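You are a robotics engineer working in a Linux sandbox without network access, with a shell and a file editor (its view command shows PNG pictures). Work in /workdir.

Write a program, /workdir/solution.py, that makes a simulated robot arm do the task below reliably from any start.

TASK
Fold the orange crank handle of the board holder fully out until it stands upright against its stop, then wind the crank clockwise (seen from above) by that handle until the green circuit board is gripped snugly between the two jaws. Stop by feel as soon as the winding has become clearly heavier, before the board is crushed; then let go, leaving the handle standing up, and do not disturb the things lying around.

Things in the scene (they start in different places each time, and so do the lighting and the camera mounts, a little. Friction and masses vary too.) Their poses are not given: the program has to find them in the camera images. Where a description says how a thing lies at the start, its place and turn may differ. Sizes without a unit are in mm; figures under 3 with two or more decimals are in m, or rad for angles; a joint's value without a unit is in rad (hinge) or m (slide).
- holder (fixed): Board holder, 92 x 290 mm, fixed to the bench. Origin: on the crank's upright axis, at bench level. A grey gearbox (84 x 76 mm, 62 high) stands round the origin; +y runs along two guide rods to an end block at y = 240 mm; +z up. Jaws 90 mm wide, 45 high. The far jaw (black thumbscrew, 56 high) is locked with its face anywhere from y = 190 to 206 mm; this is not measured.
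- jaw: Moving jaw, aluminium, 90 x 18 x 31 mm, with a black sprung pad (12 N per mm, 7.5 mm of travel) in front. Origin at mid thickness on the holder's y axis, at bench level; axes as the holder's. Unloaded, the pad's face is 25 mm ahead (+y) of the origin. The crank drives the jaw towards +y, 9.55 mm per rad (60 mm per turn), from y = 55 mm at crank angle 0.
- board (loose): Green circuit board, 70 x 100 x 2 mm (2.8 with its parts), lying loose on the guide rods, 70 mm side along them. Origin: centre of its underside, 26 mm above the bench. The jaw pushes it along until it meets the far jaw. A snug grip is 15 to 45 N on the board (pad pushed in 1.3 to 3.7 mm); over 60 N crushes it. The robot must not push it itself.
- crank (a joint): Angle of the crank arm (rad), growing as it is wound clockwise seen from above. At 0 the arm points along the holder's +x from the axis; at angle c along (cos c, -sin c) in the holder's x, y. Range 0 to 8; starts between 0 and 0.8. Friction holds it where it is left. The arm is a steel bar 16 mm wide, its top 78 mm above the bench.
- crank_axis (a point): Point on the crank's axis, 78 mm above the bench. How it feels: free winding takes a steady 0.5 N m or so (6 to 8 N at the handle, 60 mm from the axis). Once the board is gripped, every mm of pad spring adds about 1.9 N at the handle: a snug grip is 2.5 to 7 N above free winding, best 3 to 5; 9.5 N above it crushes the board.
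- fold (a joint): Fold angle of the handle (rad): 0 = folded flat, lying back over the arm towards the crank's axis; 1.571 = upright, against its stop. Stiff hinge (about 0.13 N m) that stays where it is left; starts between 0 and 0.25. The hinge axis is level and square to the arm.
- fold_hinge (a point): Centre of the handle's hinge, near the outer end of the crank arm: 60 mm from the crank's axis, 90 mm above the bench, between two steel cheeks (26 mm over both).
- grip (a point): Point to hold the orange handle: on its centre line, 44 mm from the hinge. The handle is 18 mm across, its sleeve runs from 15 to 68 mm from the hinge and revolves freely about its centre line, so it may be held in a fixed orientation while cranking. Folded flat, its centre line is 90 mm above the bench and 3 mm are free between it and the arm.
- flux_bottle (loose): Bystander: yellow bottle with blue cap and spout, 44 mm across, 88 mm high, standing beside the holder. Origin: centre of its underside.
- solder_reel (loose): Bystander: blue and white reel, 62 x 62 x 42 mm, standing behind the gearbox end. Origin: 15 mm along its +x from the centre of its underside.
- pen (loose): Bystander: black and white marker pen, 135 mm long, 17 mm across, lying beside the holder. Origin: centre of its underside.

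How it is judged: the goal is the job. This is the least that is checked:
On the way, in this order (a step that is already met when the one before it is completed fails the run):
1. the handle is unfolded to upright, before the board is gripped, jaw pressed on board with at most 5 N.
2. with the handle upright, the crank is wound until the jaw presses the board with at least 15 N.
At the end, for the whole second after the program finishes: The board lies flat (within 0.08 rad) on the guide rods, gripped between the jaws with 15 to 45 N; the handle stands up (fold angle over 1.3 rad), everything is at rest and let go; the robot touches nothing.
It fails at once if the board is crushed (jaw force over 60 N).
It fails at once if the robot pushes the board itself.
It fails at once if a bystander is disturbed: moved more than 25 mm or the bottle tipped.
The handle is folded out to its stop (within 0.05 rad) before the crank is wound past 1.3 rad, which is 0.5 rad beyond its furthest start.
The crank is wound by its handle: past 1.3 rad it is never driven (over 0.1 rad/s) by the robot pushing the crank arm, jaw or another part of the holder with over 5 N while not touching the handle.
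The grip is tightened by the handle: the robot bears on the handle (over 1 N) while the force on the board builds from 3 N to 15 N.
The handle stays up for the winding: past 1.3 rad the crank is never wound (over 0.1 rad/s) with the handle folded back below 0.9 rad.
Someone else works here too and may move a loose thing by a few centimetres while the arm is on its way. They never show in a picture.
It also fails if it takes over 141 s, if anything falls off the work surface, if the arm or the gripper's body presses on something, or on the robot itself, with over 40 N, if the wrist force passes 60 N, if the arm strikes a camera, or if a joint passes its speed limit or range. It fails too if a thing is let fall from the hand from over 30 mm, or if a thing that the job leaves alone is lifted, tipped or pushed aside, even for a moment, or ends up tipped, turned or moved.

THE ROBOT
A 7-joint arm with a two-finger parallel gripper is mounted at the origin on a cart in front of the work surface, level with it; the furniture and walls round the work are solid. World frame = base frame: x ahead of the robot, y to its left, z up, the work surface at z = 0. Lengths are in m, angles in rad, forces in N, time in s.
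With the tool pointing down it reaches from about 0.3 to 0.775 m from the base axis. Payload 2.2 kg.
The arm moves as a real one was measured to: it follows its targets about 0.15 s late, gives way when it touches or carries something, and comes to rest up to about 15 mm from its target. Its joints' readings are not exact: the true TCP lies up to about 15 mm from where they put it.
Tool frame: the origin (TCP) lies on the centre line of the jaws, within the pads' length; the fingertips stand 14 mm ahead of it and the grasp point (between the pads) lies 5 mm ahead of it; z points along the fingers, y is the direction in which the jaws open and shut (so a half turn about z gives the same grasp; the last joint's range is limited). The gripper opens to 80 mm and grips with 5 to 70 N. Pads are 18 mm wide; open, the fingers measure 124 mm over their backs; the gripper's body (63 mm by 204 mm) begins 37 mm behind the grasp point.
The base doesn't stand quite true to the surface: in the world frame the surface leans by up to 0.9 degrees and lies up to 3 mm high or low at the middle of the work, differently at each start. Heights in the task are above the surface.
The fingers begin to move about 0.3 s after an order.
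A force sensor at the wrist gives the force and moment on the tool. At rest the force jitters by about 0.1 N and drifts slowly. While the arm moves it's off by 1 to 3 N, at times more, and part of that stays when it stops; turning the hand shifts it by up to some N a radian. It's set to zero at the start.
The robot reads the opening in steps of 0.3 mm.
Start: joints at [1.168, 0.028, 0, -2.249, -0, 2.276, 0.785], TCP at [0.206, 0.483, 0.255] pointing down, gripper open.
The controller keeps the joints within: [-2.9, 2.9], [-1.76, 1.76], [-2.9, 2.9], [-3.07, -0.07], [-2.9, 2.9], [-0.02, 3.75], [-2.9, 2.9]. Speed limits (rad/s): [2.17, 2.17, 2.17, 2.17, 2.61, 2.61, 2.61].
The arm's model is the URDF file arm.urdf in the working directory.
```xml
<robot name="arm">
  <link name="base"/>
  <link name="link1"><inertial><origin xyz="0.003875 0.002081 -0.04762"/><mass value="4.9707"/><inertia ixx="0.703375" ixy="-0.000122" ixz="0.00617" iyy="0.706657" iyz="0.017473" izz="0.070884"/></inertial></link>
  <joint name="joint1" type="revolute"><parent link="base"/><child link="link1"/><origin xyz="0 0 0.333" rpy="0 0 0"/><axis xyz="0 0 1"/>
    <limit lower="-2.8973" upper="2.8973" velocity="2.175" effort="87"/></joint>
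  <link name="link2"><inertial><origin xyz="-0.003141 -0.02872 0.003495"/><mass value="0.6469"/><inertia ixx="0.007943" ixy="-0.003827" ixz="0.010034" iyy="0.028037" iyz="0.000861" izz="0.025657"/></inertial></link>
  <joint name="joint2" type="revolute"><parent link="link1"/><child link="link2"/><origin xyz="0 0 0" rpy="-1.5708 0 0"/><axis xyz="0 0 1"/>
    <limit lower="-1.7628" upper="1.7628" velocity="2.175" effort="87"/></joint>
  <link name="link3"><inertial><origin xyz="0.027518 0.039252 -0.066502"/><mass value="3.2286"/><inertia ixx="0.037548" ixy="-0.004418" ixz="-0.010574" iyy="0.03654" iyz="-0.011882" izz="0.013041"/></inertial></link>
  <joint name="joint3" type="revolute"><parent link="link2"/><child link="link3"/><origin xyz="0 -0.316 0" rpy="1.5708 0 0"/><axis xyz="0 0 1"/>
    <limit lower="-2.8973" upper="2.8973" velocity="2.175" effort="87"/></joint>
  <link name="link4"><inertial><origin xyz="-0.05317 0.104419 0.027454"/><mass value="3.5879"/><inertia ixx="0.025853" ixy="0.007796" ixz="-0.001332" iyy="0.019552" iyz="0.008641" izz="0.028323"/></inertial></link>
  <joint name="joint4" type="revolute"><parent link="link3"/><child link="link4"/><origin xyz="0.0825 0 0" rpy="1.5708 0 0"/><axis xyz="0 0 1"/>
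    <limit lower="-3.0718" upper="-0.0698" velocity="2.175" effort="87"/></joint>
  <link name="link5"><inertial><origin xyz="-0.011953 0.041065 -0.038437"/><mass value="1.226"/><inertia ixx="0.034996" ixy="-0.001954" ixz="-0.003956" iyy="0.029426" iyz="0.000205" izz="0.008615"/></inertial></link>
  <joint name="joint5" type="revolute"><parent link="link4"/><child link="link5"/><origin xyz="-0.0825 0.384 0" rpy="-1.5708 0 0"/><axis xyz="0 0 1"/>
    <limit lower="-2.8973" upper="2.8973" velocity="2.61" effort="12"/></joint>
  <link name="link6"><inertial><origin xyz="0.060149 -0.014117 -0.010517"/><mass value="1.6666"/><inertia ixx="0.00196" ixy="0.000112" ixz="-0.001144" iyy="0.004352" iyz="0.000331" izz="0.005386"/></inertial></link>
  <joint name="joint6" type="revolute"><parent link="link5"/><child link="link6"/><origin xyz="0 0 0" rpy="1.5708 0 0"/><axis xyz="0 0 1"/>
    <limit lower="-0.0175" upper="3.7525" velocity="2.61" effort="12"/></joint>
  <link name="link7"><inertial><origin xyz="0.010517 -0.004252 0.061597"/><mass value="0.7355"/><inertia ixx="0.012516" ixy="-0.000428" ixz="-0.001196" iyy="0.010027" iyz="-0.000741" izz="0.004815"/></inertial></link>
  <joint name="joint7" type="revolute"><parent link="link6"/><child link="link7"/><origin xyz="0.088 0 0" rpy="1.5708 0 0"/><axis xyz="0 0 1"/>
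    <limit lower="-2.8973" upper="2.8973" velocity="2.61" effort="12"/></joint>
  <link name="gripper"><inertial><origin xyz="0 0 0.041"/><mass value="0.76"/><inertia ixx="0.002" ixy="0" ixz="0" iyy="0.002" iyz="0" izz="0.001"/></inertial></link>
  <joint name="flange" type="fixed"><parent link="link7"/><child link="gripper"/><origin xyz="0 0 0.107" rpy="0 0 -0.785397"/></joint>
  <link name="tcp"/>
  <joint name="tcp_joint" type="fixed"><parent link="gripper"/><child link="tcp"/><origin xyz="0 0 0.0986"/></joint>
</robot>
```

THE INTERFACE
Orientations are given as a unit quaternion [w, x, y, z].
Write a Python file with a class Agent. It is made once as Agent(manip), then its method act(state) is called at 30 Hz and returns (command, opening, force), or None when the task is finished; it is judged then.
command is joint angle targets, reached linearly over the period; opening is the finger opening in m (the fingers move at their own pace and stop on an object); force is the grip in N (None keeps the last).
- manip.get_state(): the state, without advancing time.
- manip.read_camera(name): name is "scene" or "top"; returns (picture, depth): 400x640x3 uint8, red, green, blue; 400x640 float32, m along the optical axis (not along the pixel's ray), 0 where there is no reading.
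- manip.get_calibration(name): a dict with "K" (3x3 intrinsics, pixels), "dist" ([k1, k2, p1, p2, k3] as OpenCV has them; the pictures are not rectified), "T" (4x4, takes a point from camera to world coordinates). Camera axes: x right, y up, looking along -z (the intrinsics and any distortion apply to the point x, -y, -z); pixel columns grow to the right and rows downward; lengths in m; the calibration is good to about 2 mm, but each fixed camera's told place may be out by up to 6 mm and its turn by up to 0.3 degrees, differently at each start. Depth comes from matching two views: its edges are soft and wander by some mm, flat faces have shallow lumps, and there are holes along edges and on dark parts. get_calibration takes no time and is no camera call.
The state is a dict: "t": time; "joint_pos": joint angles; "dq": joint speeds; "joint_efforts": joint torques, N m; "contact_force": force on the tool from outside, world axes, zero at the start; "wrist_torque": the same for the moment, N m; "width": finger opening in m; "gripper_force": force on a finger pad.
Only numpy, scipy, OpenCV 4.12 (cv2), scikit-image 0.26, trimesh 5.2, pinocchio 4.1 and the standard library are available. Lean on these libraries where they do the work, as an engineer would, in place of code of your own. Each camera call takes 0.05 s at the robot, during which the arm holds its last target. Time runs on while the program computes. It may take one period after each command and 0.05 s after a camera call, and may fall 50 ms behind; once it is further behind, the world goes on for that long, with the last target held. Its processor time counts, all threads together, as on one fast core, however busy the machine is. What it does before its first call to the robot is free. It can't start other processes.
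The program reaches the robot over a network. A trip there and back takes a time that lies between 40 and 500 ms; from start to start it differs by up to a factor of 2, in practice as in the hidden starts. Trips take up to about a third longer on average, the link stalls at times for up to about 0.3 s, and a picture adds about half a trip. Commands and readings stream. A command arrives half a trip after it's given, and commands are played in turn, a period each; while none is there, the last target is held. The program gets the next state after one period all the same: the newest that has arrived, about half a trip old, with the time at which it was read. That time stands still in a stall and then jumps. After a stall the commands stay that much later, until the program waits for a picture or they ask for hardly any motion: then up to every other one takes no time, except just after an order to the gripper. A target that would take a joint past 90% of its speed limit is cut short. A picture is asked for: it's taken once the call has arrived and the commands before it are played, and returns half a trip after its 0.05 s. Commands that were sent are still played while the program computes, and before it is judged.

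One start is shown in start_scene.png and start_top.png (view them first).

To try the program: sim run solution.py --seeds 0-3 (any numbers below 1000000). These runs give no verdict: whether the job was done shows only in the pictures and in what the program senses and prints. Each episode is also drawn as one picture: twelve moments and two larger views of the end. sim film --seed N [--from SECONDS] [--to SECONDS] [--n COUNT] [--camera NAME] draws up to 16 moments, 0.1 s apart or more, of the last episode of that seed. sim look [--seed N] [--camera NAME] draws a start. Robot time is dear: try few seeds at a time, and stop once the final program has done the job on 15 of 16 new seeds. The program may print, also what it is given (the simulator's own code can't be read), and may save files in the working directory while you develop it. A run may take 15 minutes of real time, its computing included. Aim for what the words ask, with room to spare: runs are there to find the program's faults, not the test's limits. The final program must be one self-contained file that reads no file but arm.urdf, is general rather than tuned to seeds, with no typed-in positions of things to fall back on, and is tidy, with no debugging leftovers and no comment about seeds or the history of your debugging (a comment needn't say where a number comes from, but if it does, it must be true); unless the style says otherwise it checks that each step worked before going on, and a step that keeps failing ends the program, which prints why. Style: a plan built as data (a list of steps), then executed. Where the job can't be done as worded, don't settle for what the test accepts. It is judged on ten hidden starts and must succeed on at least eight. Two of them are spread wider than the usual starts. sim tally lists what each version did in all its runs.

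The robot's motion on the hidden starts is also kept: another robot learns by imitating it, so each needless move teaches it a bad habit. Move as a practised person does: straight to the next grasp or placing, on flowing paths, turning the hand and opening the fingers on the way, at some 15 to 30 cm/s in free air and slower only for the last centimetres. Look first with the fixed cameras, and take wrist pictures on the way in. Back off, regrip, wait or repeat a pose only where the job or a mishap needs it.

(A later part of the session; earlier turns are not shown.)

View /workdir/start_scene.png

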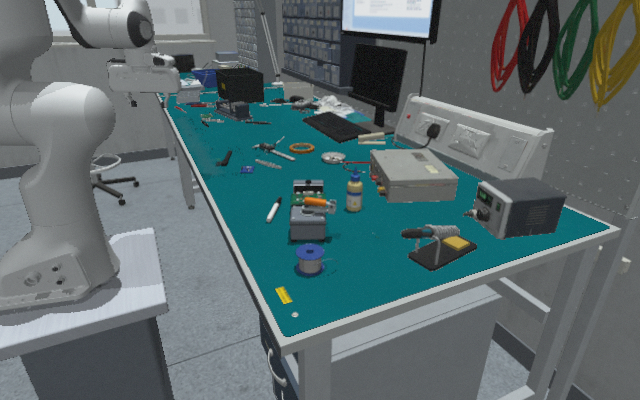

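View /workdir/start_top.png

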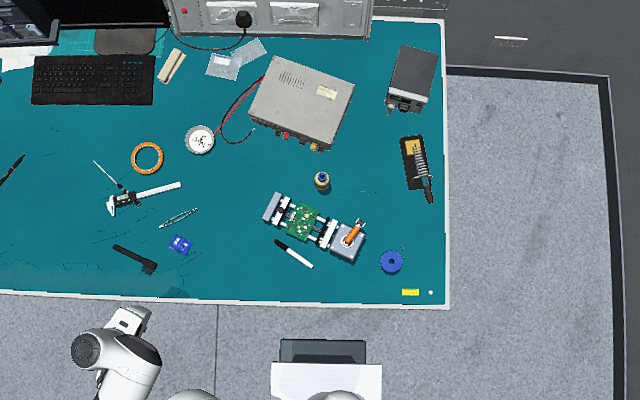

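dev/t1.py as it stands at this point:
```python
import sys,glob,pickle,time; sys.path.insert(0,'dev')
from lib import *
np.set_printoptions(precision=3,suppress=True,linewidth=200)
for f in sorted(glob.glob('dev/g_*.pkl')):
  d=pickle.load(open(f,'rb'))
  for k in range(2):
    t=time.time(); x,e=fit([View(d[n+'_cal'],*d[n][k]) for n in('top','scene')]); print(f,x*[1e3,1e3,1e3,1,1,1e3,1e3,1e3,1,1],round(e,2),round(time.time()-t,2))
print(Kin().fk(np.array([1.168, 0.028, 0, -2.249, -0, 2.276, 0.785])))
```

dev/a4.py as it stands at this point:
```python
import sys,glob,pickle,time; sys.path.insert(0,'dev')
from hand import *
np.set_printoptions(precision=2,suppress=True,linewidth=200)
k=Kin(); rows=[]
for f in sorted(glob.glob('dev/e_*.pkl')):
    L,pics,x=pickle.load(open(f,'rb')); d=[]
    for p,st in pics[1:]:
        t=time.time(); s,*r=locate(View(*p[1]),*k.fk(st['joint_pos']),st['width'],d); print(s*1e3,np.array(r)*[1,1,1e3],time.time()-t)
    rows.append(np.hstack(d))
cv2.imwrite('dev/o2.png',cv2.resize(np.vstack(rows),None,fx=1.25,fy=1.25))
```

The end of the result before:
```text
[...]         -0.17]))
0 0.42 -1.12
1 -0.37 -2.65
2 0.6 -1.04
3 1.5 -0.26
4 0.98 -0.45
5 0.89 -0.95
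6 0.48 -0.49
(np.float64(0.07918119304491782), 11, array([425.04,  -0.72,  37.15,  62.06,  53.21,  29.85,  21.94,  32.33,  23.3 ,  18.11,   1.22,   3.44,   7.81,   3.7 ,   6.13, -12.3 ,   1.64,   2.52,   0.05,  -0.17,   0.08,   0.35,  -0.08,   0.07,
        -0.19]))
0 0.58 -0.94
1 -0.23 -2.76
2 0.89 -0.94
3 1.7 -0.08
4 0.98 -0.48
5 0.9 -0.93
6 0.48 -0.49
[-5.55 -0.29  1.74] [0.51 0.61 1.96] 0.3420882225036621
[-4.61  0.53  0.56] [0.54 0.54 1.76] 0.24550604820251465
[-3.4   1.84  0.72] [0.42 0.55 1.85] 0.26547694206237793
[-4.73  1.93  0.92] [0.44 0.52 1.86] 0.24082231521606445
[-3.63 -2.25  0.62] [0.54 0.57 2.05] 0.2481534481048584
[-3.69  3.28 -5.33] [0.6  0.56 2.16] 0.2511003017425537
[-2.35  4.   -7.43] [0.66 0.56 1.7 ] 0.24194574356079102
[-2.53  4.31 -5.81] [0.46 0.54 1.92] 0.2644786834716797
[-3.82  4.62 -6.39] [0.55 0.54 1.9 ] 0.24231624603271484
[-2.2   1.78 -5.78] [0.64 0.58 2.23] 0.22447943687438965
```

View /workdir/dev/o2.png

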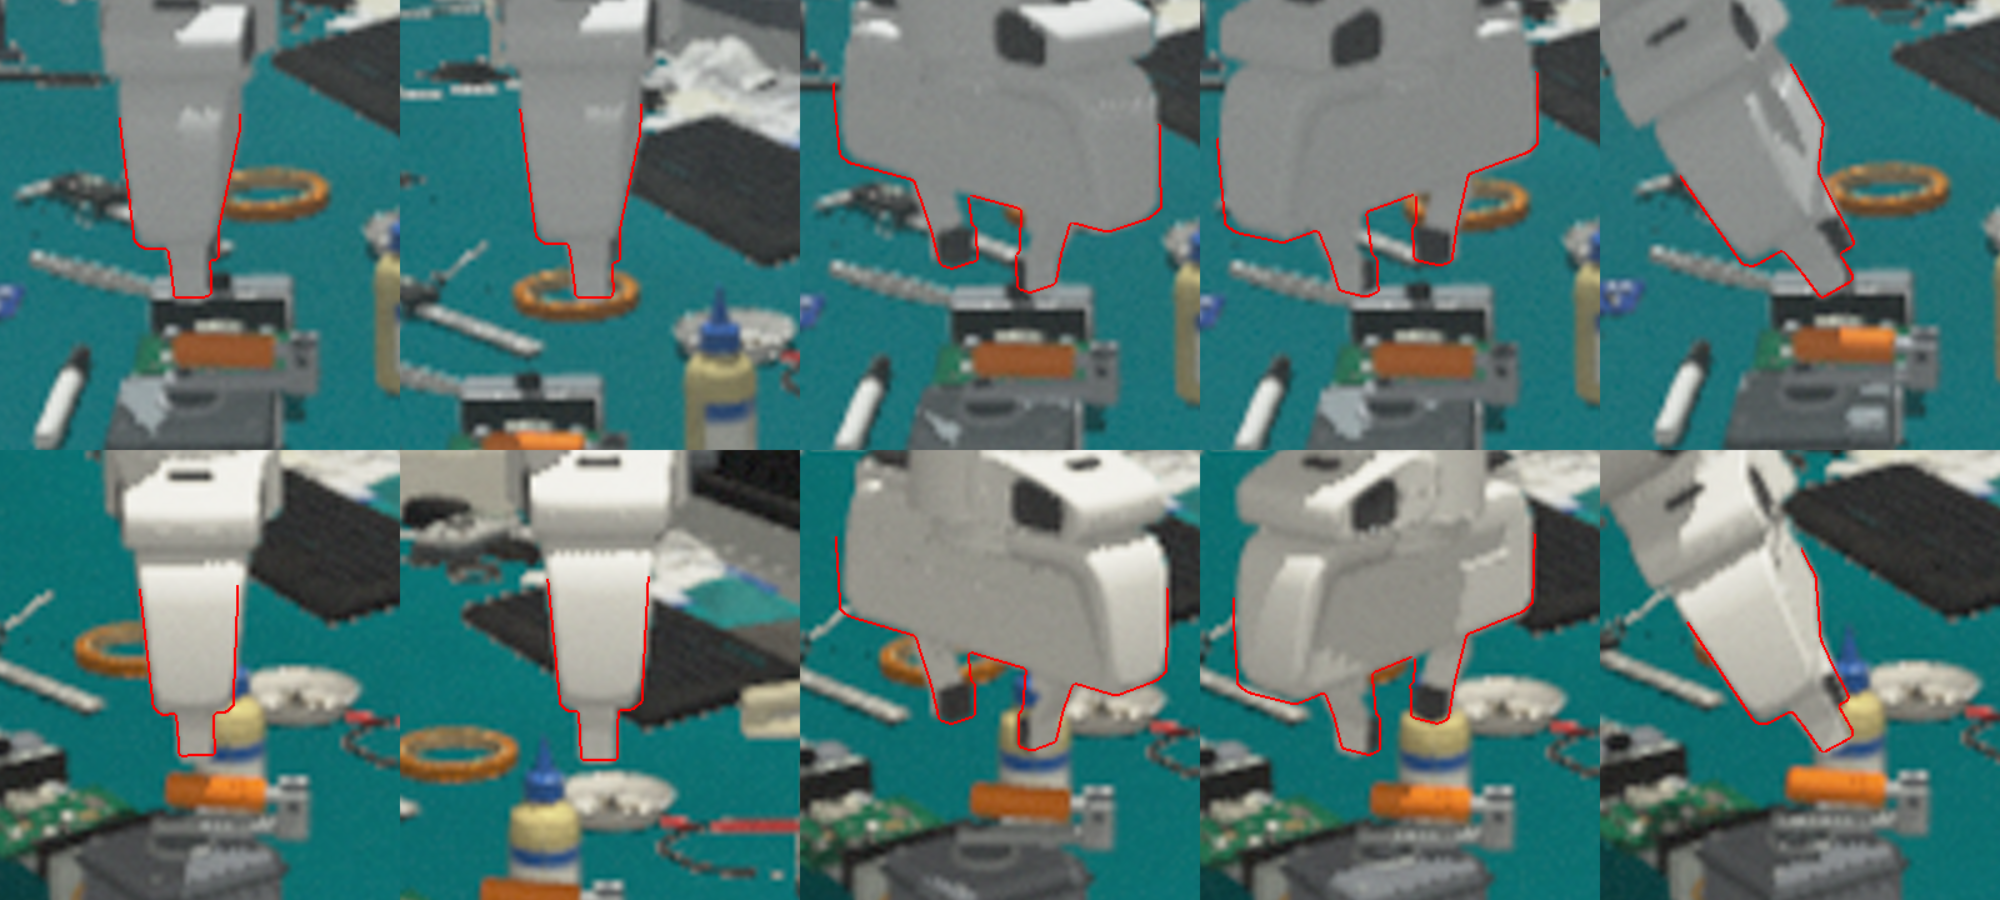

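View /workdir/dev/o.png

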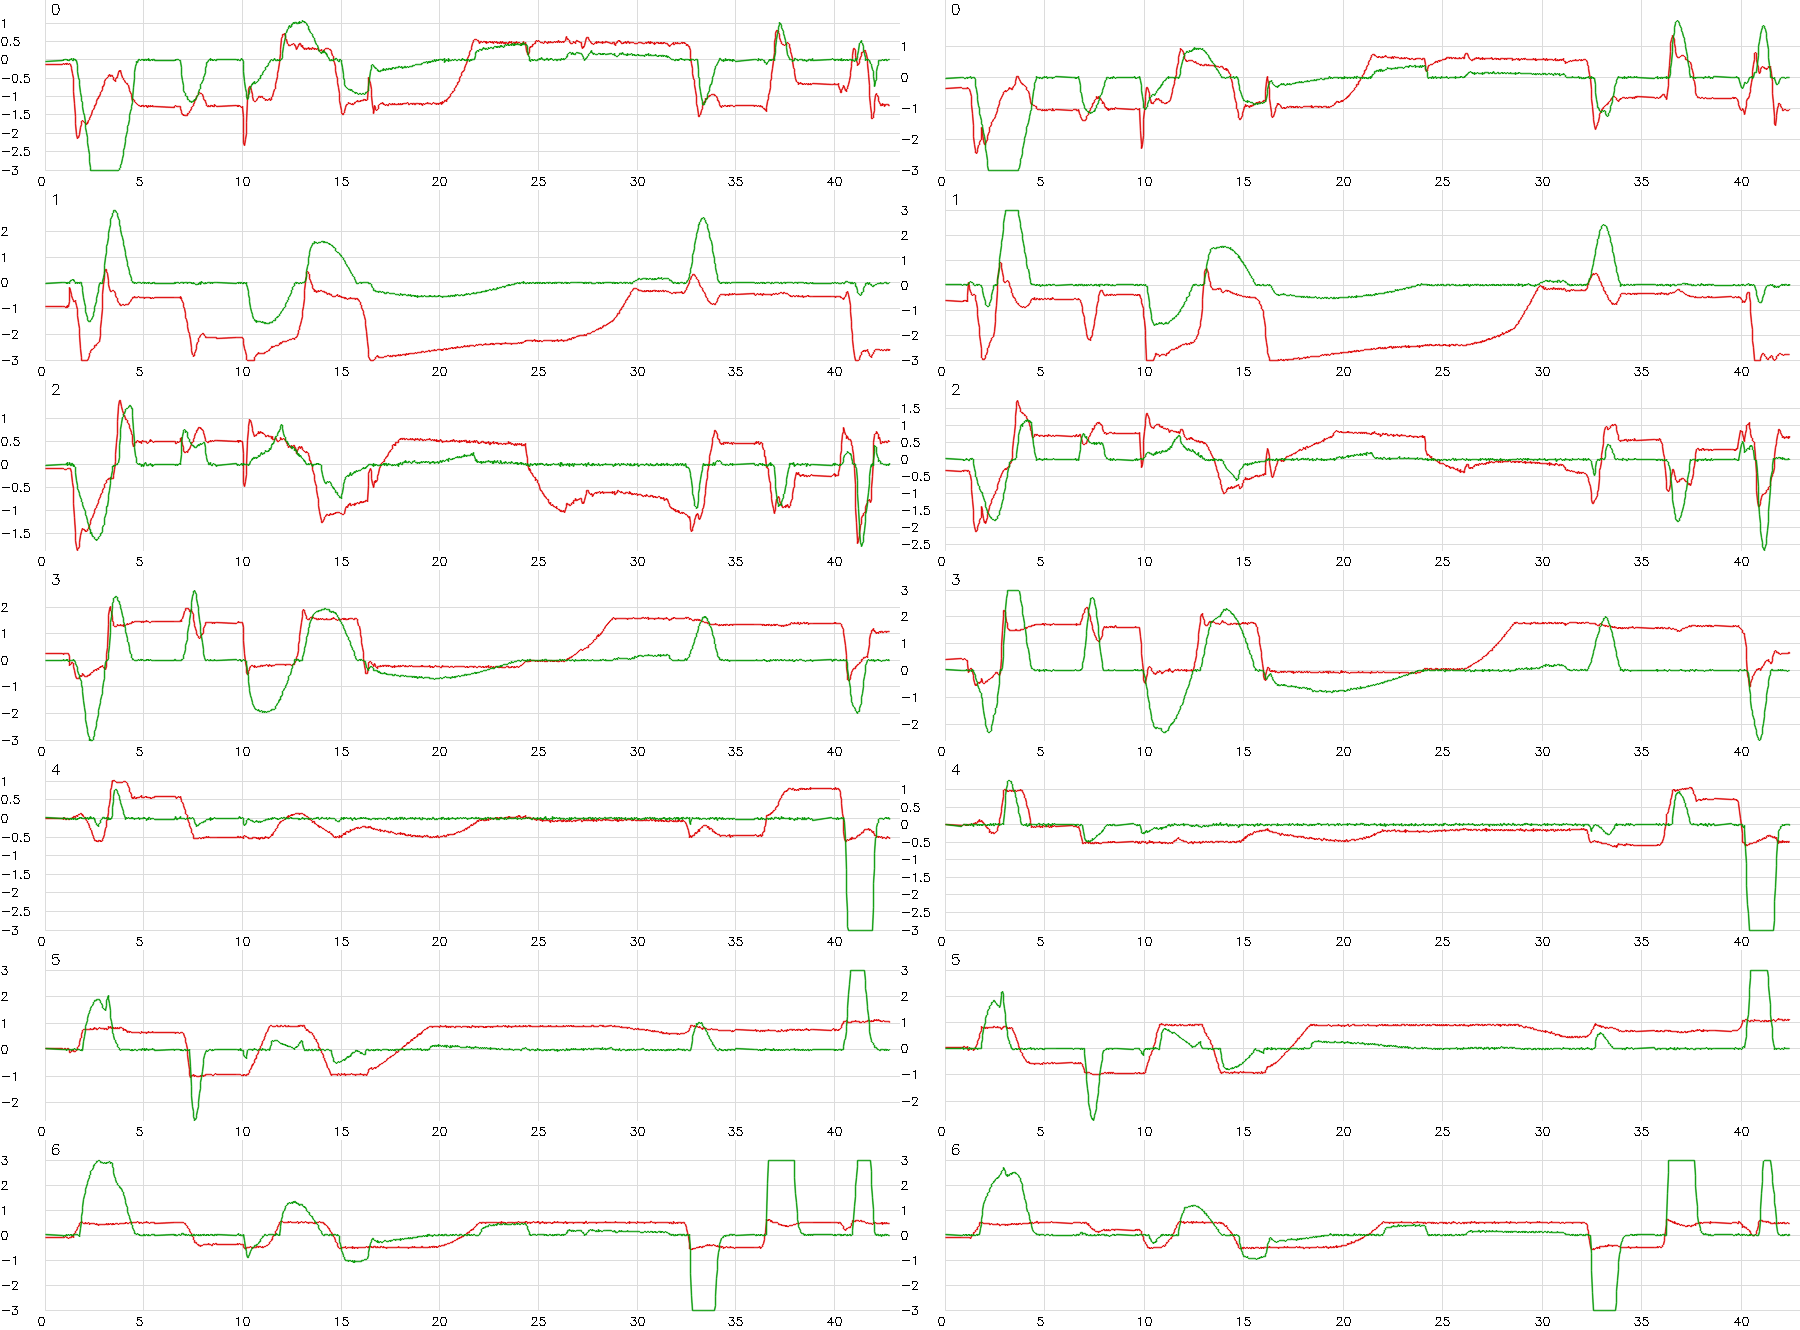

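```bash
cd /workdir; cat > solution.py <<'E'
"""Fold out the board holder's crank handle and wind until the board is snug.

The fixed cameras find the handle. The scene camera then sees hand and handle in
one picture, which cancels the errors of its mount and of the joint readings.
The handle is pinched once, swung up to its stop and wound in the same grasp; the
wrist force tells both the stop and the grip on the board.

The job is the list PLAN at the end of the file, which Agent executes.
"""
import os
from collections import namedtuple

import cv2
import numpy as np
import pinocchio as pin
from scipy.optimize import least_squares
from skimage.measure import find_contours

DT = 1 / 30
UP = np.array([0.0, 0.0, 1.0])

# The holder (m, rad, N).
CRANK_RADIUS = 0.060
HINGE_HEIGHT = 0.090
SLEEVE_SPAN = (0.015, 0.068)
SLEEVE_RADIUS = 0.009
GRIP_RADIUS = 0.044
UPRIGHT = np.pi / 2
JAW_LEAD = 0.00955                                   # jaw travel per rad
FIRST_CONTACT = (0.190 - 0.150) / JAW_LEAD           # crank angle, far jaw nearest
LAST_CONTACT = (0.206 - 0.150) / JAW_LEAD            # crank angle, far jaw furthest
PAD_RATE = 12000 * JAW_LEAD ** 2 / CRANK_RADIUS      # N at the handle per rad of crank
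FREE_WINDING = 7.0

# The arm, roughly, from its torques in free motion.
JOINT_STIFFNESS = np.array([36.0, 55.0, 52.0, 30.0, 27.0, 30.0, 20.0])
TOOL_STIFFNESS = 380.0
JOINT_FRICTION = np.array([0.77, 1.2, 0.88, 0.88, 0.73, 0.92, 0.49])
SERVO_LAG = 0.15
GRASP_AHEAD = 0.005

HOVER = 0.055
OPENING = 0.050


class StepFailed(Exception):
    """A step did not have its effect; the message says what was sensed."""


def require(condition, why):
    if not condition:
        raise StepFailed(why)


def heading(azimuth):
    return np.array([np.cos(azimuth), np.sin(azimuth), 0.0])


def clockwise(azimuth):
    return heading(azimuth - np.pi / 2)


def wrap(angle):
    return (angle + np.pi) % (2 * np.pi) - np.pi


def ease(a):
    """Minimum-jerk progress from 0 to 1."""
    a = np.clip(a, 0.0, 1.0)
    return a ** 3 * (10 - 15 * a + 6 * a * a)


def fractions(duration):
    """The share of a duration that has passed at the end of each control period."""
    n = max(1, round(duration / DT))
    return np.arange(1, n + 1) / n


def handle_direction(azimuth, fold):
    return -heading(azimuth) * np.cos(fold) + UP * np.sin(fold)


def hand_rotation(azimuth, pitch):
    """Jaws along the hinge axis; fingers down, pitched towards the arm's outer end."""
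    y = clockwise(azimuth)
    z = -UP * np.cos(pitch) + heading(azimuth) * np.sin(pitch)
    return np.column_stack([np.cross(y, z), y, z])


# ------------------------------------------------------------------ perception

class View:
    """One colour and depth picture with its calibration."""

    def __init__(self, calibration, rgb, depth):
        pose = np.asarray(calibration["T"], float)
        self.K = np.asarray(calibration["K"], float)
        self.dist = np.asarray(calibration["dist"], float)
        self.R, self.origin = pose[:3, :3] * [1, -1, -1], pose[:3, 3]
        self.rgb, self.depth = rgb, depth

    def project(self, points):
        local = (np.reshape(points, (-1, 3)) - self.origin) @ self.R
        return cv2.projectPoints(local, np.zeros(3), np.zeros(3), self.K, self.dist)[0][:, 0]

    def rays(self, pixels):
        flat = cv2.undistortPoints(np.asarray(pixels, float).reshape(-1, 1, 2), self.K, self.dist)
        return np.c_[flat[:, 0], np.ones(len(flat))] @ self.R.T

    def points(self, mask):
        v, u = np.nonzero(mask & (self.depth > 0))
        if len(u) == 0:
            return np.empty((0, 3))
        return self.origin + self.rays(np.c_[u, v]) * self.depth[v, u, None]

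    def on_level(self, pixels, height):
        rays = self.rays(pixels)
        return self.origin + rays * (height - self.origin[2]) / rays[:, 2:]

    def mat(self):
        """Mask of the teal bench mat."""
        hsv = cv2.cvtColor(self.rgb, cv2.COLOR_RGB2HSV)
        return cv2.inRange(hsv, (82, 110, 25), (102, 255, 255)) > 0

    def bench_height(self, near):
        """Height of the bench under a point, as this camera sees it."""
        points = self.points(cv2.erode(self.mat().astype(np.uint8), np.ones((3, 3))) > 0)
        points = points - [near[0], near[1], 0.0]
        points = points[(np.hypot(*points[:, :2].T) < 0.2) & (abs(points[:, 2]) < 0.03)][::3]
        require(len(points) > 100, "the bench round the holder is not in view")
        basis = np.c_[points[:, :2], np.ones(len(points))]
        return least_squares(lambda w: basis @ w - points[:, 2], np.zeros(3),
                             loss="soft_l1", f_scale=0.003).x[2]


Blob = namedtuple("Blob", "centre outline")


def orange_blobs(view):
    """Orange things of the handle's size and height, with sub-pixel outlines."""
    rgb = view.rgb.astype(np.float32)
    orange = (rgb[..., 0] - rgb[..., 1]) / (rgb.sum(2) + 30)
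    mask = (orange > 0.12) & (rgb[..., 1] > 1.25 * rgb[..., 2])
    _, labels, stats, _ = cv2.connectedComponentsWithStats(mask.astype(np.uint8))
    area = stats[:, cv2.CC_STAT_AREA]
    blobs = []
    for label in np.nonzero((area > 50) & (area < 600))[0]:
        part = labels == label
        points = view.points(part)
        if len(points) < 15:
            continue
        centre = np.median(points, axis=0)
        if 0.06 < centre[2] < 0.17 and 0.25 < np.hypot(*centre[:2]) < 0.8:
            around = cv2.dilate(part.astype(np.uint8), np.ones((5, 5)))
            contours = find_contours(orange * around, 0.45 * np.median(orange[part]))
            blobs.append(Blob(centre, max(contours, key=len)[:, ::-1]))
    return blobs


def sleeve_misfit(view, outline, hinge, azimuth, fold):
    """Distances in pixels from an outline to the silhouette of the posed sleeve."""
    along, across = handle_direction(azimuth, fold), clockwise(azimuth)
    a = np.linspace(0, 2 * np.pi, 24, endpoint=False)[:, None]
    ring = SLEEVE_RADIUS * (np.cos(a) * across + np.sin(a) * np.cross(along, across))
    rims = np.vstack([hinge + s * along + ring for s in SLEEVE_SPAN])
    middle = outline.mean(0)
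    hull = cv2.convexHull((view.project(rims) - middle).astype(np.float32))
    return np.array([cv2.pointPolygonTest(hull, tuple(p), True) for p in outline - middle])


def fit(residuals, guess, scale):
    """Least squares with difference steps of a hundredth of each parameter's scale."""
    result = least_squares(lambda y: residuals(guess + (y - 10) * scale),
                           np.full(len(guess), 10.0), diff_step=1e-3, max_nfev=25)
    return guess + (result.x - 10) * scale, np.sqrt(np.mean(result.fun ** 2))


def find_handle(top, scene):
    """Hinge as the scene camera sees it, the same for the top camera, arm azimuth and fold."""
    pairs = [(a, b) for a in orange_blobs(top) for b in orange_blobs(scene)
             if np.linalg.norm(a.centre - b.centre) < 0.05]
    require(pairs, "no orange handle is seen by both cameras")
    above, aside = min(pairs, key=lambda p: np.linalg.norm(p[0].centre - p[1].centre))
    top_height = top.bench_height(above.centre) + HINGE_HEIGHT
    scene_height = scene.bench_height(above.centre) + HINGE_HEIGHT

    flat = top.on_level(above.outline, top_height)
    middle = flat.mean(0)
    outward = np.linalg.svd(flat - middle, full_matrices=False)[2][0]
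    # The sleeve's free end lies over the gearbox, its hinge end overhangs it.
    raised = top.points(~top.mat()) - middle
    raised = raised[(np.hypot(*raised[:, :2].T) < 0.07) & (raised[:, 2] > -0.04)]
    if raised.mean(0) @ outward > 0:
        outward = -outward
    hinge = middle + np.mean(SLEEVE_SPAN) * outward

    def residuals(x):
        seen_top, seen_scene = np.r_[x[:2], top_height], x[2:5]
        return np.r_[sleeve_misfit(top, above.outline, seen_top, x[5], x[6]) - x[7],
                     sleeve_misfit(scene, aside.outline, seen_scene, x[5], x[6]) - x[8],
                     (x[:2] - x[2:4]) / 0.008, (x[4] - scene_height) / 0.0005]

    guess = np.r_[hinge[:2], hinge[:2], scene_height, np.arctan2(outward[1], outward[0]), 0.1, 0, 0]
    x, misfit = fit(residuals, guess, np.r_[[0.001] * 5, 0.02, 0.02, 0.3, 0.3])
    require(misfit < 0.8, f"the orange thing does not fit the handle ({misfit:.1f} px)")
    return x[2:5], np.r_[x[:2], top_height], x[5], x[6]


def find_crank_angle(top, hinge, azimuth):
    """Turn the holder's footprint about the crank's axis until it covers the holder."""
    axis = hinge - CRANK_RADIUS * heading(azimuth)
    axis[2] += 0.035 - HINGE_HEIGHT
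    solid = cv2.blur((~top.mat()).astype(np.float32), (3, 3))
    x, y = (a.ravel() for a in np.meshgrid(np.linspace(-0.065, 0.065, 27), np.linspace(0.04, 0.245, 42)))
    inside = abs(x) < 0.047

    def cover(angle):
        points = axis + np.outer(x, heading(azimuth + angle)) - np.outer(y, clockwise(azimuth + angle))
        pixels = top.project(points).astype(np.float32)
        seen = cv2.remap(solid, pixels[None], None, cv2.INTER_LINEAR)[0]
        return seen[inside].mean() - seen[~inside].mean()

    angles = np.arange(-0.3, 1.3, 0.015)
    scores = [cover(angle) for angle in angles]
    require(max(scores) > 0.3, "the holder is not seen under the handle")
    return angles[np.argmax(scores)]


def prism(*sections):
    """Corners in m of a convex part from sections (z, half width in x, y from, y to) in mm."""
    return 1e-3 * np.array([(side * x, y, z) for z, x, *ys in sections for y in ys for side in (-1, 1)])


# The hand about the grasp point, in tool axes.
HAND_BODY = prism((-37, 15, -96, 96), (-41, 18.5, -99, 99), (-75, 20, -98, 98),
                  (-105, 23, -90, 90), (-150, 23, -90, 90))
FINGER = (prism((-40, 10.5, 8, 26), (-9, 9, 3, 14)), prism((-9, 9, 0, 14), (9, 8.7, 0, 9)))
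HAND_LOWER = prism((-75, 40, -115, 115), (25, 40, -115, 115))
HAND_UPPER = prism((-200, 40, -100, 100), (-100, 40, -100, 100))


def find_hand(view, position, rotation, width):
    """Where the camera sees the grasp point, less where the joint readings put it.

    The hand's outline is slid over the colour edges; depth gives its range.
    """
    zoom, half, search = 3, 70, 36
    centre = np.round(view.project(position - 0.03 * rotation[:, 2])[0])
    distance = ((position - view.origin) @ view.R)[2]
    ray = (position - view.origin) / np.linalg.norm(position - view.origin)
    parts = [HAND_BODY] + [(part + [0, width / 2, 0]) * [1, side, 1] for part in FINGER for side in (-1, 1)]

    def window(image):
        patch = cv2.getRectSubPix(image.astype(np.float32), (2 * half, 2 * half), tuple(centre - 0.5))
        return cv2.resize(patch, None, fx=zoom, fy=zoom, interpolation=cv2.INTER_CUBIC)

    def silhouette(shapes, at):
        mask = np.zeros((2 * half * zoom,) * 2, np.uint8)
        for shape in shapes:
            pixels = (view.project(at + shape @ rotation.T) - centre + half + 0.5) * zoom - 0.5
            cv2.fillConvexPoly(mask, cv2.convexHull(np.round(16 * pixels).astype(np.int32)), 1, shift=4)
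        return mask.astype(np.float32)

    def edges(image, saturation):
        """Edge strength with its direction as a doubled angle, so that contrast has no sign."""
        smooth = cv2.GaussianBlur(image, (0, 0), 1.4)
        gx, gy = (np.atleast_3d(cv2.Sobel(smooth, cv2.CV_32F, *d, scale=zoom / 8)) for d in ((1, 0), (0, 1)))
        xx, xy, yy = (gx * gx).sum(2), (gx * gy).sum(2), (gy * gy).sum(2)
        size = np.sqrt(xx + yy) + 1e-6
        return np.dstack([xx - yy, 2 * xy, xx + yy]) / (size * (size + saturation))[..., None]

    def match(image, template):
        return cv2.matchTemplate(image, template[search:-search, search:-search], cv2.TM_CCORR)

    seen_edges = edges(window(view.rgb), 25.0)
    foreground = window(np.sign(distance + 0.11 - view.depth) * (view.depth > 0))
    cloud = view.points(abs(view.depth - distance) < 0.15)
    ranges = np.arange(-0.025, 0.025, 0.0005)
    shift = np.zeros(3)
    for _ in range(2):
        at = position + shift
        model = silhouette(parts, at)
        used = silhouette([HAND_LOWER], at) * (1 - silhouette([HAND_UPPER], at))
        outline = edges(model, 10.0) * used[..., None]
        band = (model - cv2.GaussianBlur(model, (0, 0), 4 * zoom)) * used
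        edge_score = match(seen_edges, outline) / (2 * outline[..., 2].sum())
        best = cv2.minMaxLoc(edge_score + 0.5 * match(foreground, band) / abs(band).sum())[3]
        shift += view.R[:, :2] @ (np.array(best) - search) / zoom * distance / view.K[0, 0]

        body = (cloud - position - shift) @ rotation
        body = body[np.all(abs(body - [0, 0, -0.0625]) < [0.04, 0.125, 0.0225], axis=1)]
        require(len(body) > 50, "the scene camera does not see the hand")
        slid = body[None, :, :2] - np.outer(ranges, ray @ rotation)[:, None, :2]
        off_surface = abs((abs(slid) - [0.019, 0.099]).max(2))
        shift += ray * ranges[np.minimum(off_surface, 0.005).mean(1).argmin()]
    require(edge_score[best[::-1]] > 0.25 and np.linalg.norm(shift) < 0.03,
            "the hand's outline is not found in the scene picture")
    return shift


# --------------------------------------------------------------------- the arm

class Arm:
    """Follows a reference pose of the grasp point, and can press with a given force."""

    def __init__(self, state):
        folder = os.path.dirname(os.path.abspath(__file__))
        path = "arm.urdf" if os.path.exists("arm.urdf") else os.path.join(folder, "arm.urdf")
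        self.model = pin.buildModelFromUrdf(path)
        tcp = self.model.frames[self.model.getFrameId("tcp")]
        self.frame = self.model.addFrame(pin.Frame(
            "grasp", tcp.parentJoint, tcp.placement * pin.SE3(np.eye(3), GRASP_AHEAD * UP),
            pin.FrameType.OP_FRAME))
        self.data = self.model.createData()
        self.joints = np.array(state["joint_pos"], float)
        self.command = self.joints.copy()
        self.goal, self.goal_rotation = self.pose(self.joints)
        self.push = np.zeros(3)
        self.friction = np.zeros(7)
        self.opening, self.grip = 0.08, 20.0
        self.force_zero = np.zeros(3)
        self.sense(state)

    def pose(self, joints):
        pin.framesForwardKinematics(self.model, self.data, joints)
        placement = self.data.oMf[self.frame]
        return placement.translation.copy(), placement.rotation.copy()

    def jacobian(self, joints):
        return pin.computeFrameJacobian(self.model, self.data, joints, self.frame, pin.LOCAL_WORLD_ALIGNED)

    def sense(self, state):
        self.time, self.width = state["t"], state["width"]
        joints = np.asarray(state["joint_pos"], float)
        self.position, self.rotation = self.pose(joints)
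        self.velocity = self.jacobian(joints)[:3] @ state["dq"]
        self.exerted = self.force_zero - state["contact_force"]

    def tare(self):
        self.force_zero = self.force_zero - self.exerted
        self.exerted = np.zeros(3)

    def drive(self, goal, rotation=None, push=np.zeros(3)):
        """Set this period's command: the pose, leaning into the push and the joints' friction."""
        rotation = self.goal_rotation if rotation is None else rotation
        joints = self.joints.copy()
        for _ in range(3):
            position, current = self.pose(joints)
            jacobian = self.jacobian(joints)
            inverse = jacobian.T @ np.linalg.inv(jacobian @ jacobian.T + 1e-4 * np.eye(6))
            joints += inverse @ np.r_[goal - position, pin.log3(rotation @ current.T)]
        joints = np.clip(joints, self.model.lowerPositionLimit + 0.1, self.model.upperPositionLimit - 0.1)
        step = joints - self.joints
        self.friction += (0.85 * JOINT_FRICTION * np.sign(step) - self.friction) * np.minimum(abs(step) / 0.002, 0.25)
        linear = jacobian[:3]
        stiffness = np.diag(JOINT_STIFFNESS) + TOOL_STIFFNESS * linear.T @ linear
        self.command = joints + np.linalg.solve(stiffness, linear.T @ push + self.friction)
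        self.joints, self.goal, self.goal_rotation, self.push = joints, goal, rotation, push

    def move(self, goal, duration, rotation=None, via=None, push=np.zeros(3)):
        """Smooth move to a pose, bent towards a via point if there is one."""
        start, start_rotation, start_push = self.goal, self.goal_rotation, self.push
        turn = np.zeros(3) if rotation is None else pin.log3(rotation @ start_rotation.T)
        via = (start + goal) / 2 if via is None else via
        for a in ease(fractions(duration)):
            self.drive((1 - a) ** 2 * start + 2 * a * (1 - a) * via + a * a * goal,
                       pin.exp3(a * turn) @ start_rotation, start_push + a * (push - start_push))
            yield


def wait_until(condition, timeout):
    """Hold the command until the condition is met or the time is up."""
    for _ in fractions(timeout):
        if condition():
            return
        yield


# ------------------------------------------------------------------- the steps

class Job:
    """What is known about the holder, and the steps that work on it.

    The steps are generators that yield once per control period. `hinge` and `axis`
    are where the joint readings would put those points.
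    """

    def __init__(self, manip):
        self.manip = manip
        self.arm = Arm(manip.get_state())
        self.lag = 0.0              # from giving a command to sensing its effect
        self.hand_shift = np.zeros(3)
        self.trace = []             # winding: (x, y, force x, force y)

    def look(self, *names):
        views = [View(self.manip.get_calibration(name), *self.manip.read_camera(name)) for name in names]
        self.arm.sense(self.manip.get_state())
        return views

    def grip_point(self, fold):
        return self.hinge + GRIP_RADIUS * handle_direction(self.azimuth, fold)

    def require_hold(self):
        require(abs(self.arm.width - 2 * SLEEVE_RADIUS) < 0.004,
                f"the handle is not between the fingers (opening {1e3 * self.arm.width:.0f} mm)")

    def survey(self):
        start = self.arm.time
        top, scene = self.look("top", "scene")
        self.lag = np.clip((self.arm.time - start) / 2 + 0.08, 0.25, 0.95)
        self.hinge, hinge_from_top, self.azimuth, self.fold = find_handle(top, scene)
        self.zero_azimuth = self.azimuth + find_crank_angle(top, hinge_from_top, self.azimuth)
        yield

    def approach(self, speed, pitch):
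        arm = self.arm
        rotation = hand_rotation(self.azimuth, pitch)
        goal = self.grip_point(self.fold) + HOVER * UP
        via = (arm.goal + 3 * goal) / 4
        via[2] = max(arm.goal[2], goal[2]) - 0.02
        arm.opening = OPENING
        yield from arm.move(goal, 0.4 + np.linalg.norm(goal - arm.goal) / speed, rotation, via)
        yield from wait_until(lambda: False, 0.1)

    def sight_hand(self):
        arm = self.arm
        scene, = self.look("scene")
        shift = find_hand(scene, arm.position, arm.rotation, arm.width)
        self.hinge = self.hinge + self.hand_shift - shift
        self.hand_shift = shift
        arm.sense(self.manip.get_state())
        arm.tare()
        yield

    def lower(self):
        arm = self.arm
        grip = self.grip_point(self.fold)
        goal = grip + 0.5 * (arm.goal - arm.position)
        for _ in arm.move(goal, 1.0, via=goal + 0.4 * HOVER * UP):
            require(np.linalg.norm(arm.exerted) < 12, "the fingers met something on the way down")
            yield
        yield from wait_until(lambda: False, self.lag)
        for _ in fractions(1.5):
            error = grip - arm.position
            if np.linalg.norm(error) < 0.002:
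                break
            arm.drive(arm.goal + error * DT / self.lag * 0.7)
            yield

    def pinch(self, force):
        arm = self.arm
        arm.opening, arm.grip = 0.0, force
        yield from wait_until(lambda: arm.width < 2 * SLEEVE_RADIUS + 0.002, 3.0)
        yield from wait_until(lambda: False, 0.1)
        self.require_hold()
        self.hinge = self.hinge + arm.position - self.grip_point(self.fold)

    def unfold(self, duration, pitch, pitch0, effort, stop_force):
        arm = self.arm
        out = heading(self.azimuth)
        slack = arm.goal - self.grip_point(self.fold)
        for a in fractions(duration):
            fold = self.fold + ease(a) * (UPRIGHT + 0.1 - self.fold)
            push = min(1.0, 5 * a) * effort * handle_direction(self.azimuth, fold + np.pi / 2)
            arm.drive(self.grip_point(fold) + (1 - ease(a)) * slack,
                      hand_rotation(self.azimuth, pitch0 + ease(a) * (pitch - pitch0)), push)
            self.require_hold()
            yield
        felt = 0
        for _ in fractions(4.0):
            self.require_hold()
            felt = felt + 1 if arm.exerted @ out > stop_force and arm.velocity @ out < 0.006 else 0
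            if felt >= 4:
                break
            if arm.push @ out < stop_force + 6:
                arm.drive(arm.goal, push=arm.push + 8 * DT * out)
            yield
        require(felt >= 4, "the handle's stop was not felt")
        self.fold = UPRIGHT
        self.axis = arm.position - CRANK_RADIUS * out

    def crank_angle(self):
        """Measured crank angle; keeps `azimuth` up to date."""
        spoke = self.arm.position - self.axis
        self.azimuth += wrap(np.arctan2(spoke[1], spoke[0]) - self.azimuth)
        return self.zero_azimuth - self.azimuth

    def refit_axis(self, guess):
        """Centre of the circle that the hand has travelled."""
        path = np.array(self.trace)[::3, :2]

        def residuals(x):
            return np.r_[np.hypot(*(path - x[:2]).T) - x[2], 0.5 * (x[:2] - guess[:2]), 2 * (x[2] - CRANK_RADIUS)]

        self.axis[:2] = least_squares(residuals, np.r_[self.axis[:2], CRANK_RADIUS], method="lm").x[:2]

    def heaviness(self):
        """Crank angles along the trace, and the force along the circle above free winding."""
        trace = np.array(self.trace)
        spokes = trace[:, :2] - self.axis[:2]
        azimuths = np.unwrap(np.arctan2(spokes[:, 1], spokes[:, 0]))
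        angles = self.zero_azimuth - (azimuths - azimuths[-1] + self.azimuth)
        effort = trace[:, 2] * np.sin(azimuths) - trace[:, 3] * np.cos(azimuths)
        back = angles[-1] - angles
        free = effort[(back > 0.3) & (back < 0.9)]
        return angles, (effort - np.median(free) if len(free) >= 5 else np.zeros(len(effort)))

    def wind(self, fast, lean, snug, force):
        arm = self.arm
        arm.grip = force
        first_axis, centre = self.axis.copy(), self.axis.copy()
        angle, rate = self.crank_angle(), 0.0
        slow = min(0.35, 0.2 / self.lag)
        start_goal = arm.goal - centre - CRANK_RADIUS * heading(self.azimuth)
        start_push, outward, lift = arm.push, lean, 0.0
        recent = [angle] * round(self.lag / DT + 3)
        rise, done = 0.0, 0.0
        for tick in range(int(40 / DT)):
            self.require_hold()
            measured = self.crank_angle()
            if tick == 0 or arm.time > last_time:
                self.trace.append(np.r_[arm.position[:2], arm.exerted[:2]])
                outward += 0.6 * DT * (lean - arm.exerted @ heading(self.azimuth))
                lift -= 0.6 * DT * arm.exerted[2]
            last_time = arm.time
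            if tick % 5 == 4:
                self.refit_axis(first_axis)
            if measured > FIRST_CONTACT - 0.3:
                rise = self.heaviness()[1][-6:].mean()
            coming = 0.65 * PAD_RATE * (angle - recent[-round(self.lag / DT + 3)])
            self.debug = (angle, measured, rise, outward, lift, *self.axis)
            if done or rise > 1.3 and rise + coming > snug:
                done += DT
                if done > self.lag + 0.4:
                    break
            require(measured < LAST_CONTACT + 0.7, "the winding never became heavier")
            wanted = 0.0 if done else min(fast, np.sqrt(slow ** 2 + 2 * 1.5 * max(0.0, FIRST_CONTACT - 0.15 - angle)))
            rate += np.clip(wanted - rate, -4 * DT, 2 * DT)
            angle += rate * DT
            recent.append(angle)
            centre += 0.15 * (self.axis - centre)
            blend = ease(tick * DT / 0.6)
            azimuth = self.zero_azimuth - angle
            trailing = azimuth + rate * SERVO_LAG
            push = FREE_WINDING * clockwise(trailing) + outward * heading(trailing) + lift * UP
            arm.drive(centre + CRANK_RADIUS * heading(azimuth) + (1 - blend) * start_goal,
                      push=start_push + blend * (push - start_push))
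            yield
        print("rise", rise, "angle", measured)

    def let_go(self):
        arm = self.arm
        arm.friction *= 0
        yield from arm.move(arm.position, 0.5, push=1.0 * heading(self.azimuth))
        arm.opening = OPENING
        yield from wait_until(lambda: arm.width > 0.03, 3.0)
        require(arm.width > 0.03, "the fingers did not open")

    def withdraw(self):
        yield from self.arm.move(self.arm.goal + 0.08 * UP, 0.9)

    def peek(self):
        self.look("scene")
        yield


Step = namedtuple("Step", "name action arguments")

PLAN = [
    Step("find the handle", Job.survey, {}),
    Step("move over the handle", Job.approach, dict(speed=0.22, pitch=0.0)),
    Step("sight the hand", Job.sight_hand, {}),
    Step("lower the fingers round the handle", Job.lower, {}),
    Step("pinch the handle", Job.pinch, dict(force=15.0)),
    Step("peek", Job.peek, {}),
    Step("fold the handle out", Job.unfold, dict(duration=2.0, pitch0=0.0, pitch=0.0, effort=4.0, stop_force=9.0)),
    Step("peek", Job.peek, {}),
    Step("wind", Job.wind, dict(fast=1.3, lean=4.0, snug=4.3, force=40.0)),
    Step("let go", Job.let_go, {}),
    Step("withdraw", Job.withdraw, {}),
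    Step("peek", Job.peek, {}),
]


class Agent:
    def __init__(self, manip):
        self.job = Job(manip)
        self.execution = self.execute(PLAN)

    def execute(self, plan):
        for step in plan:
            self.step = step.name
            try:
                yield from step.action(self.job, **step.arguments)
            except StepFailed as why:
                print(f"Stopped at '{step.name}': {why}")
                return

    def act(self, state):
        arm = self.job.arm
        arm.sense(state)
        try:
            next(self.execution)
        except StopIteration:
            return None
        return arm.command, arm.opening, arm.grip
E
cat > dev/wrap.py <<'E'

import pickle
_Agent=Agent
class _M:
    def __init__(s,m): s.m=m; s.pics=[]
    def get_state(s): return s.m.get_state()
    def get_calibration(s,n): return s.m.get_calibration(n)
    def read_camera(s,n):
        r=s.m.read_camera(n); s.pics.append((n,s.m.get_calibration(n),*r,s.m.get_state())); return r
class Agent(_Agent):
    def __init__(s,m):
        s.mm=_M(m); s.log=[]; super().__init__(s.mm)
    def act(s,st):
        r=super().act(st); j=s.job; a=j.arm
        s.log.append(dict(st,step=s.step,goal=a.goal.copy(),push=a.push.copy(),pos=a.position,rot=a.rotation,grot=a.goal_rotation,ex=a.exerted,cmd=a.command,**{k:np.copy(getattr(j,k,np.nan)) for k in('hinge','azimuth','fold','zero_azimuth','lag','hand_shift','debug','axis')}))
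        if r is None:
            n=len(os.listdir('/workdir/dev/logs')); f=f'/workdir/dev/logs/{n:03d}_{os.getpid()}.pkl'
            pickle.dump((s.log,s.mm.pics),open(f,'wb')); print(f)
        return r
E
mkdir -p dev/logs
cat > dev/t2.py <<'E'
import sys,glob,pickle,time; sys.path.insert(0,'.')
from solution import *
np.set_printoptions(precision=3,suppress=True,linewidth=200)
ims=[]
for f in sorted(glob.glob('dev/g_*.pkl')):
  d=pickle.load(open(f,'rb'))
  for k in range(2):
    t=time.time(); V=[View(d[n+'_cal'],*d[n][k]) for n in('top','scene')]; h,ht,a,fo=find_handle(*V); c=find_crank_angle(V[0],ht,a); print(f,h*1e3,(ht-h)*1e3,np.array([a,fo,c,a+c,time.time()-t]))
  ax=ht-.06*heading(a); ax[2]-=.05; P=[ax+x*heading(a+c)-y*clockwise(a+c) for x,y in((-.046,-.04),(.046,-.04),(.046,.25),(-.046,.25))]
  im=cv2.resize(V[0].rgb[...,::-1],None,fx=3,fy=3); p=(V[0].project(P)*3+1).astype(np.int32); cv2.polylines(im,[p],True,(0,0,255)); u,v=p.mean(0).astype(int); ims.append(im[v-150:v+150,u-220:u+220])
cv2.imwrite('dev/o.png',np.vstack([np.hstack(ims[:4]),np.hstack(ims[4:8])]))
A=Arm(dict(t=0,width=0,joint_pos=np.zeros(7),dq=np.zeros(7),contact_force=np.zeros(3)))
for f in sorted(glob.glob('dev/e_*.pkl')):
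    L,pics,x=pickle.load(open(f,'rb'))
    for p,st in pics[1:]:
        t=time.time(); print(find_hand(View(*p[1]),*A.pose(st['joint_pos']),st['width'])*1e3,time.time()-t)
E
python dev/t2.py
```

View /workdir/dev/o.png

```text
dev/g_0_913.pkl [554.468  55.02   97.988] [ 2.787 -0.059 -9.007] [-0.468  0.059  0.03  -0.438  0.358]
dev/g_0_913.pkl [554.352  54.716  98.074] [ 2.846  0.244 -8.505] [-0.467  0.06   0.015 -0.452  0.295]
dev/g_1_953.pkl [629.717  60.348  87.295] [-7.963  3.799 -1.46 ] [-0.443  0.088  0.63   0.187  0.315]
dev/g_1_953.pkl [629.653  60.165  87.435] [-7.907  3.945 -1.5  ] [-0.444  0.087  0.63   0.186  0.316]
dev/g_2_966.pkl [573.73  -85.448  86.545] [ 4.992 -4.981 13.874] [-0.662  0.144  0.27  -0.392  0.273]
dev/g_2_966.pkl [573.753 -85.441  86.574] [ 4.98  -4.975 13.884] [-0.662  0.143  0.27  -0.392  0.27 ]
dev/g_3_979.pkl [555.687 -53.548  85.661] [ 0.526 -4.687  8.307] [-0.061  0.232  0.    -0.061  0.226]
dev/g_3_979.pkl [555.685 -53.654  85.714] [ 0.547 -4.579  8.206] [-0.061  0.231  0.    -0.061  0.237]
dev/g_4_992.pkl [584.336 -41.313  92.417] [-3.447 -4.613  0.884] [-0.979  0.265  0.585 -0.394  0.235]
dev/g_4_992.pkl [584.181 -41.691  92.622] [-3.238 -4.291  0.34 ] [-0.98   0.265  0.585 -0.395  0.268]
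dev/g_5_1005.pkl [515.873 -34.018  89.309] [ 0.062  0.677 -5.69 ] [-0.723  0.064  0.465 -0.258  0.29 ]
dev/g_5_1005.pkl [516.048 -33.585  89.075] [-0.225  0.261 -4.43 ] [-0.722  0.064  0.465 -0.257  0.242]
dev/g_6_1018.pkl [ 576.91  -152.954   93.141] [-1.133 -7.882  5.077] [-0.704  0.039  0.495 -0.209  0.283]
dev/g_6_1018.pkl [ 576.807 -153.21    93.209] [-1.024 -7.614  4.821] [-0.704  0.041  0.495 -0.209  0.263]
dev/g_7_1031.pkl [583.965  31.55   88.778] [ 0.817 -4.126  5.12 ] [-0.48   0.059  0.18  -0.3    0.23 ]
dev/g_7_1031.pkl [583.901  31.304  88.93 ] [ 0.958 -3.59   4.463] [-0.472  0.062  0.18  -0.292  0.204]
[-5.508 -0.212  1.934] 0.16835927963256836
[-4.413  0.442  0.556] 0.1332848072052002
[-3.747  2.094  0.936] 0.15973281860351562
[-4.684  2.004  1.122] 0.1488800048828125
[-4.454 -2.109  1.405] 0.1553955078125
[-3.448  3.268 -5.131] 0.15945863723754883
[-2.655  4.341 -7.028] 0.1440112590789795
[-2.277  3.773 -5.45 ] 0.1624917984008789
[-3.817  4.62  -6.387] 0.15845751762390137
[-2.202  1.776 -5.78 ] 0.145646333694458
```

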